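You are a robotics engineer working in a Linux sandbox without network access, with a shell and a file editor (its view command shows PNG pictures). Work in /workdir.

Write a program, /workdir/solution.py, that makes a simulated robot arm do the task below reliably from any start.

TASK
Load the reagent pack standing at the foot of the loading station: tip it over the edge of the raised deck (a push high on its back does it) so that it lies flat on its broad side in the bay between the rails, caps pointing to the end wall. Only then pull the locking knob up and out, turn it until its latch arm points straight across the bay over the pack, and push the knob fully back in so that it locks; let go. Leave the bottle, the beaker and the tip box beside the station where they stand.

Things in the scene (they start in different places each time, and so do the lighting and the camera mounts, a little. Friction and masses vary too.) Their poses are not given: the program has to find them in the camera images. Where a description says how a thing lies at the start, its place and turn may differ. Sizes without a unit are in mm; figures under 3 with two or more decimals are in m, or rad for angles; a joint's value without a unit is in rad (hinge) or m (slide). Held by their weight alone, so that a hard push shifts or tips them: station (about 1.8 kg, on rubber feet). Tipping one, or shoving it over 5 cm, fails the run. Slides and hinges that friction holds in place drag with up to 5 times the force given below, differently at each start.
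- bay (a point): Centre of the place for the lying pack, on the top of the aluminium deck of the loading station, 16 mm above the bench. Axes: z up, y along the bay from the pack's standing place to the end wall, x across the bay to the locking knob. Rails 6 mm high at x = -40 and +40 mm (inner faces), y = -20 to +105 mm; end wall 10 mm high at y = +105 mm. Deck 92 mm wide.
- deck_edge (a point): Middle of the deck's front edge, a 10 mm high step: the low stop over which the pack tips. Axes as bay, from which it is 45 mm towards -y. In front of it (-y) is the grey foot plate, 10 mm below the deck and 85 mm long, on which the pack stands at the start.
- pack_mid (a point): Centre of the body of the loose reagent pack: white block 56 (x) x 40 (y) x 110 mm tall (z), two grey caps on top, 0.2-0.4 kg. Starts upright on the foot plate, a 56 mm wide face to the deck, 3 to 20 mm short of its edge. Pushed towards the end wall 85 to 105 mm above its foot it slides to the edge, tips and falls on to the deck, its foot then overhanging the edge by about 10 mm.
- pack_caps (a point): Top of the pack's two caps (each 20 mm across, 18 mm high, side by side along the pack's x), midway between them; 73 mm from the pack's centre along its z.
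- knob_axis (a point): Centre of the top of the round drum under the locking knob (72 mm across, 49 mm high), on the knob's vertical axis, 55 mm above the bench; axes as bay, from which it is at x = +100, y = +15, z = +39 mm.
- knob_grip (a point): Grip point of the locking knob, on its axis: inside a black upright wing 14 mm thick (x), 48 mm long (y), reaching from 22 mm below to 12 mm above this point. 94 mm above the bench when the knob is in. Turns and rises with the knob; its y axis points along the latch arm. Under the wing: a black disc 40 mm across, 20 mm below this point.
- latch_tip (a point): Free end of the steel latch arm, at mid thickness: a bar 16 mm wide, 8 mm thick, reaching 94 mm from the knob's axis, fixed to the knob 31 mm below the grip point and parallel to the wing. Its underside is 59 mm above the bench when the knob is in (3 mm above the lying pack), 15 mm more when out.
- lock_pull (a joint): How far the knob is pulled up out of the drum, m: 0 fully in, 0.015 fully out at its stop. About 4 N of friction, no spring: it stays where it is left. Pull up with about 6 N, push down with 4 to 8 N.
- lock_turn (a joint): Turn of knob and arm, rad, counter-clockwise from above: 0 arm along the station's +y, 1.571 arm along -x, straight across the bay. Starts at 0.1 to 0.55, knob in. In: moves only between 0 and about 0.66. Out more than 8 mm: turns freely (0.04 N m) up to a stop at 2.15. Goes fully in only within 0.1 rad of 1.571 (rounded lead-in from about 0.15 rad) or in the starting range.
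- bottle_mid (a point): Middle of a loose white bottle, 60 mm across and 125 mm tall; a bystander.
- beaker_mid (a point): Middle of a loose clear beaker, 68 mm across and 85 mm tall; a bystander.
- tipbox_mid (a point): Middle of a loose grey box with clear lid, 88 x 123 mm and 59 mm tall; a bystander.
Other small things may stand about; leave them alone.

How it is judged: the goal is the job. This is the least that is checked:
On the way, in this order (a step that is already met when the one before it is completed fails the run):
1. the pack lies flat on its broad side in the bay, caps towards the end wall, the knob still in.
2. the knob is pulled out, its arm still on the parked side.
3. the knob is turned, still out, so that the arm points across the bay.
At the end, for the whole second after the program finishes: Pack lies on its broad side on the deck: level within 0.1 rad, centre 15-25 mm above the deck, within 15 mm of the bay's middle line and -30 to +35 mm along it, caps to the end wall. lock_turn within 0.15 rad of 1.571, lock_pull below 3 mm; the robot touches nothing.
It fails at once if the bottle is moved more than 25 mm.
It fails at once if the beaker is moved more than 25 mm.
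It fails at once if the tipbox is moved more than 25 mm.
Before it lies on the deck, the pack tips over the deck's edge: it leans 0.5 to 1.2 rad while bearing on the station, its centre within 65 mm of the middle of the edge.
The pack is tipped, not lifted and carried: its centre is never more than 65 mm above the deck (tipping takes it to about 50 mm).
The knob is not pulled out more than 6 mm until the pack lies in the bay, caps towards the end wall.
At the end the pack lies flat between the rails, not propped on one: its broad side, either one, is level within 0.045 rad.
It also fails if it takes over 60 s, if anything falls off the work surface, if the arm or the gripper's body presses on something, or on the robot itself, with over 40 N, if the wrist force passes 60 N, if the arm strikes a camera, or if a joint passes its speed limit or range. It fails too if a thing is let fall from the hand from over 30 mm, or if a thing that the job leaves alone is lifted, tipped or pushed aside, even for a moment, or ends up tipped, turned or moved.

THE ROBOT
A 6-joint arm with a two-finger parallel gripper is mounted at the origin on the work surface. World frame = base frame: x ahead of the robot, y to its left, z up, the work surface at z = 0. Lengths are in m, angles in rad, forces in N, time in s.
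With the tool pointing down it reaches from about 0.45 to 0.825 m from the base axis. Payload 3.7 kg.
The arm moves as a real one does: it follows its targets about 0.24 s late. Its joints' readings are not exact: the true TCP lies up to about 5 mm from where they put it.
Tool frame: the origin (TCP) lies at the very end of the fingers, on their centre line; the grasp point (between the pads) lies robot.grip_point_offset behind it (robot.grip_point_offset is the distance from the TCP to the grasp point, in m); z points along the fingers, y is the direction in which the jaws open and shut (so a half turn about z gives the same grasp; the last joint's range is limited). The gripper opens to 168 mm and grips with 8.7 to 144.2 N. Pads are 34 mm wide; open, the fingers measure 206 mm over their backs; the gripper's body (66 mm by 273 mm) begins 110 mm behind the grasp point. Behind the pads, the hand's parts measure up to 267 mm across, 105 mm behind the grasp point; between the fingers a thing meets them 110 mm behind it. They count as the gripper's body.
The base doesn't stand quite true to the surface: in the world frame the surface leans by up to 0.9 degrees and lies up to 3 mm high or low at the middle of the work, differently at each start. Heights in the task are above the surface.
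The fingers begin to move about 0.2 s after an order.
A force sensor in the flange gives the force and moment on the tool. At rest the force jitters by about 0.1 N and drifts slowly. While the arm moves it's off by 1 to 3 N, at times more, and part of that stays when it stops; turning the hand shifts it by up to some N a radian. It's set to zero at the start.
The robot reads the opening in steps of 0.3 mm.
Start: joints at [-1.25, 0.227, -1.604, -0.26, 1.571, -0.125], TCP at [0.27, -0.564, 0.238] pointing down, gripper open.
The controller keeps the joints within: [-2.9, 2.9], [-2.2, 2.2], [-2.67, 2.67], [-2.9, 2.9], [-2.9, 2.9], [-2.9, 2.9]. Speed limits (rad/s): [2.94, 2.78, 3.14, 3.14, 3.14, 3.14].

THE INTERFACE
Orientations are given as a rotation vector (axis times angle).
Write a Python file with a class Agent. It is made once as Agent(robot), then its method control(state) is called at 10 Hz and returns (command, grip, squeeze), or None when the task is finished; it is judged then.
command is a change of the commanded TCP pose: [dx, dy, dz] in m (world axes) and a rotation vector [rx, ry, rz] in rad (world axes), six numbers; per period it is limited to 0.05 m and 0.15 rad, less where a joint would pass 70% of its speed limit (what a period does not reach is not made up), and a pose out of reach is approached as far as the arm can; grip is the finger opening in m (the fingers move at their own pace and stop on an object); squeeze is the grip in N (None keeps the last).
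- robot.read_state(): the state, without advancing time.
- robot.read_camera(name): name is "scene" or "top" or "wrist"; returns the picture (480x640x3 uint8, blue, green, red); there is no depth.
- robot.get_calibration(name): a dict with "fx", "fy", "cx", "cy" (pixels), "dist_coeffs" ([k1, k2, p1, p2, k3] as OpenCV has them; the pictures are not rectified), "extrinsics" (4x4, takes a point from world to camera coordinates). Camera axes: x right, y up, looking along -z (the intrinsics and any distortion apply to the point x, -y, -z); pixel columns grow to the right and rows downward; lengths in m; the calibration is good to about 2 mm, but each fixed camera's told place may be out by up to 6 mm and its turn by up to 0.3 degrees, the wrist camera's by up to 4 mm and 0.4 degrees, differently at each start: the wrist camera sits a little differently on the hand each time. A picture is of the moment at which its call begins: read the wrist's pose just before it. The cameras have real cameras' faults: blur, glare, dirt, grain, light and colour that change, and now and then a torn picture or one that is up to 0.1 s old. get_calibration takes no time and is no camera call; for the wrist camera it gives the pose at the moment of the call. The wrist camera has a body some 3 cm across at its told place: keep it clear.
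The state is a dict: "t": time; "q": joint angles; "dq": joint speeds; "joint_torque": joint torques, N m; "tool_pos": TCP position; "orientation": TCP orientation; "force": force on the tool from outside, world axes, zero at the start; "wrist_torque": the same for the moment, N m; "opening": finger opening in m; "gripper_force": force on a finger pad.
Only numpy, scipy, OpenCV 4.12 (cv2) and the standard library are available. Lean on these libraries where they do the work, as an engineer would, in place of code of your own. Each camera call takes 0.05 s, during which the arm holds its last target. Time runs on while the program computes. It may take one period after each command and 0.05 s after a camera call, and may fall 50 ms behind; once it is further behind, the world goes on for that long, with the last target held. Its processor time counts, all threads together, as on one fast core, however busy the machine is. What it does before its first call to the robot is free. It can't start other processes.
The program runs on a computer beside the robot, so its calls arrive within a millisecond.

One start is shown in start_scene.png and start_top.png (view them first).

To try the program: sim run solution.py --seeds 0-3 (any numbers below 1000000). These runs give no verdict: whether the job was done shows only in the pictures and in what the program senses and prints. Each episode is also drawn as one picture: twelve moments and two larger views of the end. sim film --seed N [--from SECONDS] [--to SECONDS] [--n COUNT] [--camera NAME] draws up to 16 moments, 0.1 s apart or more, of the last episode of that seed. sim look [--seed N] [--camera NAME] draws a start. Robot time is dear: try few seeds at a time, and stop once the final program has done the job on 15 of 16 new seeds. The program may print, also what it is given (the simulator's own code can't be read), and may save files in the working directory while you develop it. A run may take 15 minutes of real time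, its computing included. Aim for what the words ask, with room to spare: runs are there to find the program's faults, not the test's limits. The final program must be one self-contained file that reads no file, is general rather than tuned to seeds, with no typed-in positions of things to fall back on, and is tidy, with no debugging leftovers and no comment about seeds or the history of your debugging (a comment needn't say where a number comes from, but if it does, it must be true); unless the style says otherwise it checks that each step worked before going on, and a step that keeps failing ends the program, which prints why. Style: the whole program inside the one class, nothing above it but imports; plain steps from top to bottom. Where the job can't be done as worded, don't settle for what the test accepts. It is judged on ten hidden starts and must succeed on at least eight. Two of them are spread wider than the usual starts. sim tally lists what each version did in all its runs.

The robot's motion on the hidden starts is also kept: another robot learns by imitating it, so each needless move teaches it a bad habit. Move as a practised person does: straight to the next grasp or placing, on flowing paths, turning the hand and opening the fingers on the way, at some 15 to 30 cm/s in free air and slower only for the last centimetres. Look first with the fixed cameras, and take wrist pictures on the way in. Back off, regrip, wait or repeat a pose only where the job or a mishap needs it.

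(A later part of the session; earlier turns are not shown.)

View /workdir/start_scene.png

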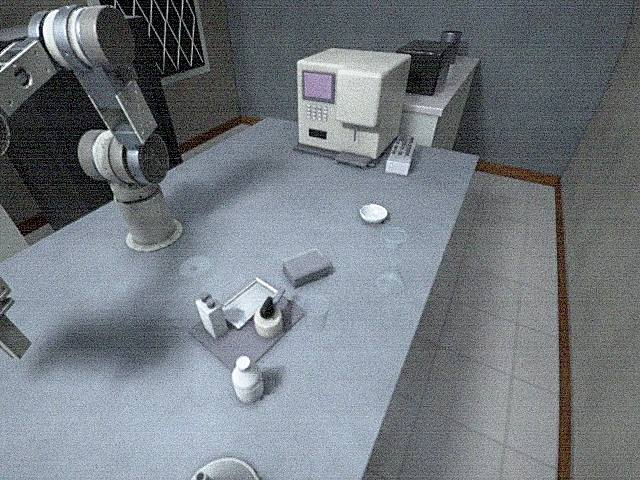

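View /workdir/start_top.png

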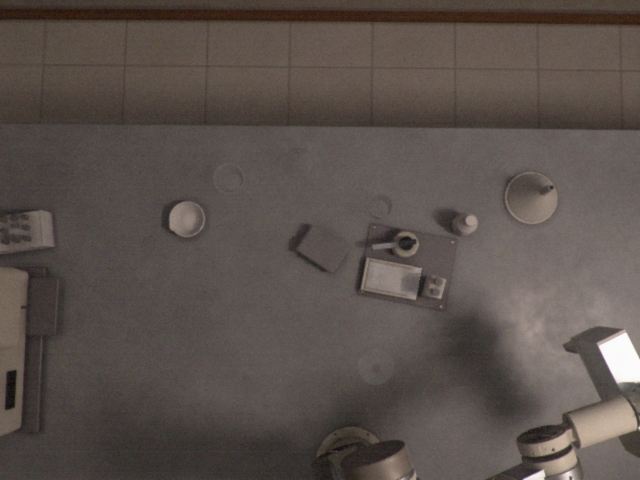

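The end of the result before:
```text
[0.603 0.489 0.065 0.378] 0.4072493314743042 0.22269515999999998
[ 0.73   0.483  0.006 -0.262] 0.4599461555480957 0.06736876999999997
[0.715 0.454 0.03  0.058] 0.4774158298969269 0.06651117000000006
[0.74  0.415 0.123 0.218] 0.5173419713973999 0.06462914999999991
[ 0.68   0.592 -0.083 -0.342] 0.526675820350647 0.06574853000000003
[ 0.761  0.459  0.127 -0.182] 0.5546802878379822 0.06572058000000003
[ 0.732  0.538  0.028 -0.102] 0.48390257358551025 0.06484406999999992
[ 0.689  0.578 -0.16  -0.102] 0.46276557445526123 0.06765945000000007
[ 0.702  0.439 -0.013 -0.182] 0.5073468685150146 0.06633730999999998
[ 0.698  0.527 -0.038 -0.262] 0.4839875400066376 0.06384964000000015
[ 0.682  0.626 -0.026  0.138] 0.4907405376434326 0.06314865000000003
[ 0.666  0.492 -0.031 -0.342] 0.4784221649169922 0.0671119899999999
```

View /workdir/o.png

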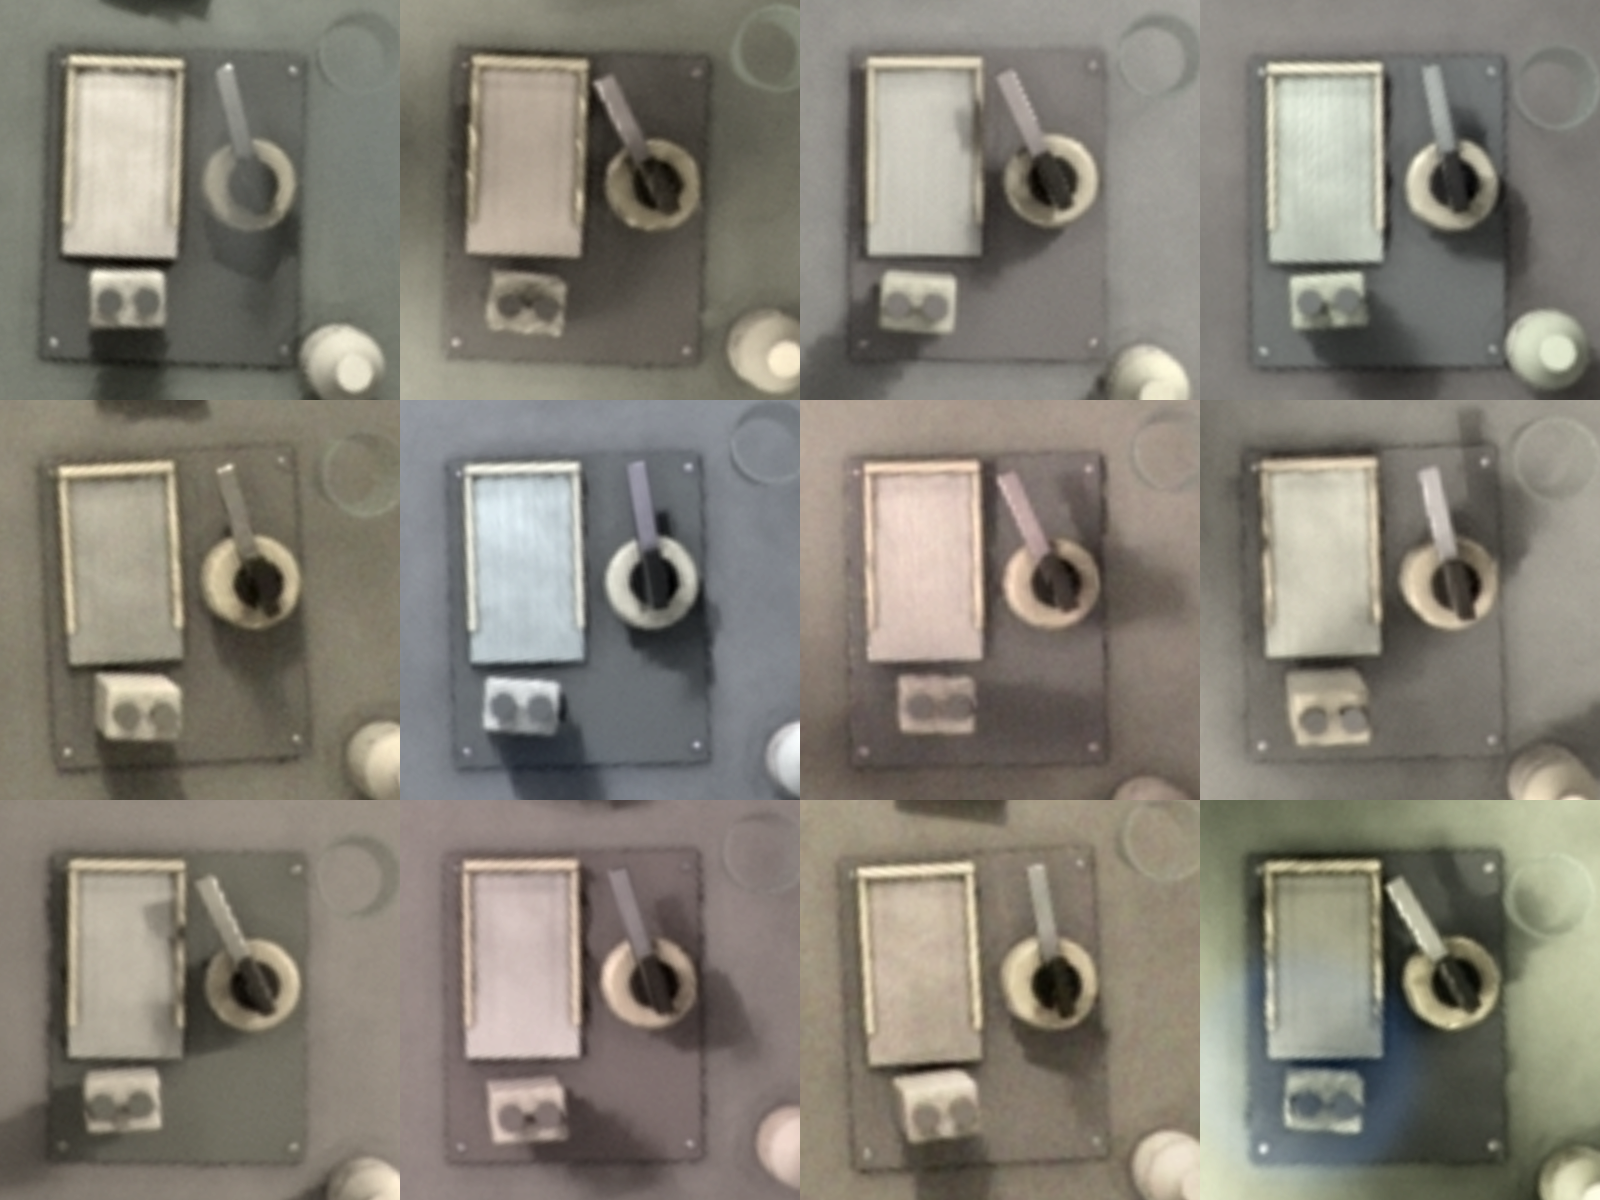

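```bash
cd /workdir; cat > probe2.py <<'E'
import numpy as np, cv2, pickle, time, os
from scipy.spatial.transform import Rotation as R
E
sed -n '/^def project/,/^if __name__/p' c.py | head -n -1 >> probe2.py
cat >> probe2.py <<'E'
class Agent:
    def __init__(s, robot):
        s.r=robot; s.g=s.run(); s.log=[]; s.fr=[]
    def control(s, st):
        s.st=st
        return next(s.g,None)
    def snap(s,n,tag):
        st=s.r.read_state();c=s.r.get_calibration(n);s.fr.append((tag,n,st,c,s.r.read_camera(n)))
    def move(s,p,yaw,T,grip,tag):
        p0=s.p.copy();R0=s.R;R1=R.from_euler('xz',[np.pi,yaw]);w=(R1*R0.inv()).as_rotvec();n=int(T*10)
        for i in range(1,n+7):
            u=min(1,i/n);u=u*u*(3-2*u)
            q=p0+(p-p0)*u;Q=R.from_rotvec(w*u)*R0
            c=np.r_[q-s.p,(Q*s.R.inv()).as_rotvec()];s.p=q;s.R=Q
            s.log.append((s.st,q,Q.as_rotvec(),grip))
            yield c,grip,20
            if i in(n-10,n-5,n): s.snap('wrist',tag+'_m')
        s.snap('wrist',tag);s.snap('scene',tag)
    def run(s):
        s.p=s.st['tool_pos'].copy();s.R=R.from_rotvec(s.st['orientation'])
        s.snap('top','start');b,_=coarse(*s.fr[0][3:]);s.snap('wrist','start')
        _,x,y,a=b
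        W=lambda *p:np.array([x,y,0])+R.from_euler('z',a).apply(p)
        yield from s.move(W(0,-.16,.2),a-np.pi/2,2.6,.02,'a')
        yield from s.move(W(0,-.14,.10),a-np.pi/2,1,.02,'b')
        yield from s.move(W(0,-.14,.17),a-np.pi/2,.6,.0,'c')
        yield from s.move(W(0.1,.015,.17),a-np.pi/2+.3,1.2,.045,'d')
        yield from s.move(W(0.1,.015,.125),a-np.pi/2+.3,.6,.045,'e')
        yield from s.move(W(0.1,.015,.125),a,1.5,.045,'f')
        fn='d/p_%d.pkl'%(time.time()*1000);pickle.dump((b,s.log,s.fr),open(fn,'wb'));print(fn,b)
E
sim run probe2.py --seeds 0-3
cat > v2.py <<'E'
import pickle,glob,cv2,numpy as np
np.set_printoptions(precision=4,suppress=True,linewidth=200)
b,log,fr=pickle.load(open(sorted(glob.glob('d/p_*'))[0],'rb'))
I=[f[4] for f in fr if f[1]=='wrist' and (len(f[0])==1 or f[0]=='a_m')]
cv2.imwrite('o.png',np.vstack([np.hstack(I[i:i+3]) for i in range(0,9,3)]))
I=[cv2.resize(f[4][100:340,120:440],None,fx=2,fy=2,interpolation=cv2.INTER_CUBIC) for f in fr if f[1]=='scene']
cv2.imwrite('o2.png',np.vstack([np.hstack(I[i:i+3]) for i in range(0,6,3)]))
for st,p,q,g in log[::2]: print(round(st['t'],2),p,(st['tool_pos']-p)*1000,st['force'].round(1),round(st['opening'],4))
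E
python3 v2.py
```

View /workdir/o.png

View /workdir/o2.png

```text
seed 0: ran (13.85 s)
  peaks (forces smoothed over 0.04 s; joint_speed as a share of its limit): {'wrist_N': 1.61, 'joint_speed': 0.38}
  printed:
    d/p_1799215061637.pkl (0.6026719808578491, np.float64(0.48882983178623546), np.float64(0.06522236165822143), np.float64(0.37840734641021))
seed 1: ran (13.85 s)
  peaks (forces smoothed over 0.04 s; joint_speed as a share of its limit): {'wrist_N': 1.65, 'joint_speed': 0.38}
  printed:
    d/p_1799215063546.pkl (0.7403303980827332, np.float64(0.41495024897310395), np.float64(0.12333299678450536), np.float64(0.21840734641020987))
seed 2: ran (13.85 s)
  peaks (forces smoothed over 0.04 s; joint_speed as a share of its limit): {'wrist_N': 1.54, 'joint_speed': 0.38}
  printed:
    d/p_1799215061376.pkl (0.6803664565086365, np.float64(0.5923111063732541), np.float64(-0.08260047399376343), np.float64(-0.34159265358979063))
seed 3: ran (13.85 s)
  peaks (forces smoothed over 0.04 s; joint_speed as a share of its limit): {'wrist_N': 1.47, 'joint_speed': 0.38}
  printed:
    d/p_1799215061163.pkl (0.7151520848274231, np.float64(0.4540682089682102), np.float64(0.02966503426289727), np.float64(0.058407346410209726))
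seed 0 drawn, picture: /workdir/pics/film_16_0.png
seed 1 drawn, picture: /workdir/pics/film_16_1.png
seed 2 drawn, picture: /workdir/pics/film_16_2.png
seed 3 drawn, picture: /workdir/pics/film_16_3.png
4 run
0.0 [ 0.2702 -0.5616  0.2374] [-0.8391 -1.874   0.1625] [0. 0. 0.] 0.1681
0.3 [ 0.2765 -0.5475  0.2362] [ -7.1321 -15.7227   1.3177] [-0.3 -0.4 -0.3] 0.1681
0.5 [ 0.2881 -0.5215  0.2339] [-15.5448 -34.4162   2.9529] [-0.9 -2.4 -0.3] 0.1435
0.7 [ 0.304  -0.4861  0.2309] [-22.4294 -51.0225   5.2449] [-0.  -1.1 -0.2] 0.1125
0.9 [ 0.323  -0.4436  0.2272] [-28.0122 -64.3269   6.794 ] [-0.2 -0.2 -1.2] 0.0812
1.1 [ 0.3442 -0.3964  0.2231] [-31.9949 -73.9086   7.899 ] [ 0.1 -0.8 -0.6] 0.0499
1.3 [ 0.3664 -0.3468  0.2188] [-34.2263 -79.5882   8.639 ] [-0.2 -1.  -0.6] 0.0222
1.5 [ 0.3886 -0.2971  0.2145] [-34.7664 -81.3513   8.9393] [-1.  -1.  -1.2] 0.0201
1.7 [ 0.4098 -0.2499  0.2104] [-33.658  -79.2057   8.8141] [ 0.2 -0.7  0.6] 0.0201
1.95 [ 0.4288 -0.2074  0.2067] [-28.8655 -67.847    7.869 ] [ 0.3 -2.7 -0.2] 0.0201
2.15 [ 0.4446 -0.172   0.2036] [-26.6142 -62.3419   7.0773] [-0.4 -0.6  0.1] 0.0201
2.4 [ 0.4563 -0.146   0.2014] [-17.5061 -41.1733   5.637 ] [ 0.5 -0.4  0.3] 0.0201
2.6 [ 0.4626 -0.1319  0.2002] [-12.6191 -29.7519   4.9315] [ 0.4 -0.3 -1.1] 0.0201
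2.8 [ 0.4634 -0.1301  0.2   ] [ -5.1864 -10.8797   2.3294] [ 0.3 -0.9 -0.8] 0.0201
3.05 [ 0.4634 -0.1301  0.2   ] [-0.8879 -1.9873  0.9017] [ 0.2 -0.6 -0.7] 0.0201
3.25 [ 0.4634 -0.1301  0.2   ] [-0.2158 -1.2254  0.9812] [ 0.3 -1.1 -0.7] 0.0201
3.45 [ 0.4634 -0.1295  0.1972] [ 0.0431 -1.3484  3.7499] [-0.2 -1.3 -0.6] 0.0201
3.75 [ 0.4632 -0.1257  0.1784] [ 1.2199 -5.0741 22.7042] [-0.1 -0.4  0.2] 0.0201
3.95 [ 0.4628 -0.1201  0.15  ] [ 1.4289 -8.7038 40.8147] [ 0.4 -0.2  0.6] 0.0201
4.2 [ 0.4625 -0.1144  0.1216] [ 0.7635 -8.4519 40.3578] [ 0.8 -0.3 -1. ] 0.0201
4.4 [ 0.4623 -0.1107  0.1028] [ 1.296  -7.7996 36.4025] [ 0.4 -0.8  0.5] 0.0201
4.6 [ 0.4622 -0.1101  0.1   ] [ 0.1644 -3.3069 15.0242] [ 0.4 -0.3 -0.4] 0.0201
4.85 [ 0.4622 -0.1101  0.1   ] [-0.1636 -0.6989  2.3842] [-0.2  0.1 -0.7] 0.0201
5.05 [ 0.4622 -0.1101  0.1   ] [ 0.5802 -0.8025  2.1109] [ 0.  -0.6 -0.6] 0.0201
5.25 [ 0.4622 -0.1101  0.1052] [ 0.3289 -0.6206 -3.822 ] [ 0.1 -0.3 -0.8] 0.0201
5.6 [ 0.4622 -0.1101  0.135 ] [ -1.1697   0.0593 -33.142 ] [ 0.4 -0.7 -1.8] 0.0167
5.8 [ 0.4622 -0.1101  0.1648] [ -0.7864  -0.1036 -47.2108] [-0.  -0.8 -2.3] 0.0006
6.0 [ 0.4622 -0.1101  0.17  ] [  0.9314  -0.8269 -22.1665] [-0.7 -0.3 -0.7] 0.0006
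6.25 [ 0.4622 -0.1101  0.17  ] [ 0.9753 -0.8437 -1.4636] [-0.  -0.9  0.4] 0.0006
6.45 [ 0.4622 -0.1101  0.17  ] [-0.2478 -0.3276 -0.7758] [ 0.1 -0.6 -0.6] 0.0006
6.65 [ 0.464  -0.1069  0.17  ] [-1.8457 -3.5704  0.2649] [ 0.4 -0.1 -0.2] 0.0006
6.95 [ 0.4764 -0.085   0.17  ] [-13.4552 -24.6617   1.1732] [-0.7 -1.1 -0.9] 0.0006
7.2 [ 0.4964 -0.0497  0.17  ] [-26.2396 -47.1885   1.1912] [-0.4 -2.  -0.5] 0.0328
7.4 [ 0.5189 -0.0099  0.17  ] [-33.6617 -61.2747   1.2302] [-0.4 -1.2 -1.2] 0.0447
7.65 [0.5388 0.0254 0.17  ] [-28.9005 -52.0416   0.6543] [ 0.5 -0.3 -0.2] 0.045
7.85 [0.5512 0.0473 0.17  ] [-23.7091 -42.9515   0.9436] [-0.5 -1.8  0.2] 0.045
8.05 [0.553  0.0505 0.17  ] [ -9.5775 -17.5397   0.5603] [ 0.7 -0.1 -0.5] 0.045
8.3 [0.553  0.0505 0.17  ] [-1.4079 -3.1494  0.6989] [-0.2 -0.1 -0.2] 0.045
8.5 [0.553  0.0505 0.17  ] [-0.0198 -1.7208  1.4504] [-0.5 -0.7 -0.9] 0.045
8.7 [0.553  0.0505 0.1667] [ 0.1153 -1.0301  4.4669] [-0.3 -0.4 -1. ] 0.045
9.05 [0.553  0.0505 0.1475] [ 0.8678 -0.6271 22.616 ] [-0.2  0.1 -0.5] 0.045
9.25 [0.553  0.0505 0.1283] [ 0.8745 -0.5784 31.4393] [-0.2 -0.4  0.8] 0.045
9.45 [0.553  0.0505 0.125 ] [-0.1396 -0.5245 14.801 ] [-0.7 -0.9 -0.3] 0.045
9.7 [0.553  0.0505 0.125 ] [-0.2386 -0.4689  2.3476] [-0.5 -0.5 -0.6] 0.045
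9.9 [0.553  0.0505 0.125 ] [ 0.4867 -0.4944  2.0176] [-0.2 -0.4  0. ] 0.045
10.1 [0.553  0.0505 0.125 ] [ 0.2979 -0.4821  1.3313] [ 0.3  0.  -0.3] 0.045
10.4 [0.553  0.0505 0.125 ] [ 0.1894 -0.4817  1.0021] [-0.2 -0.1 -0.7] 0.045
10.6 [0.553  0.0505 0.125 ] [ 0.1569 -0.4767  0.9392] [-0.2 -0.2 -0.5] 0.045
10.85 [0.553  0.0505 0.125 ] [ 0.1333 -0.4111  0.8759] [ 0.2  0.3 -0.4] 0.045
11.05 [0.553  0.0505 0.125 ] [ 0.1068 -0.351   0.8084] [-0.8  0.1  0.1] 0.045
11.25 [0.553  0.0505 0.125 ] [ 0.0692 -0.2517  0.7296] [-1.1  0.8 -0.7] 0.045
11.5 [0.553  0.0505 0.125 ] [ 0.031  -0.1177  0.6539] [-1.1  0.1 -0.4] 0.045
11.7 [0.553  0.0505 0.125 ] [ 0.0085 -0.0147  0.6171] [-1.5 -0.3 -0.4] 0.045
11.95 [0.553  0.0505 0.125 ] [-0.0088  0.0606  0.5897] [-0.4  0.3 -0.7] 0.045
12.15 [0.553  0.0505 0.125 ] [-0.0071  0.0576  0.588 ] [-1.3 -0.1 -0.5] 0.045
12.35 [0.553  0.0505 0.125 ] [ 0.0112 -0.2822  0.5754] [-1.1 -0.1 -0.5] 0.045
```

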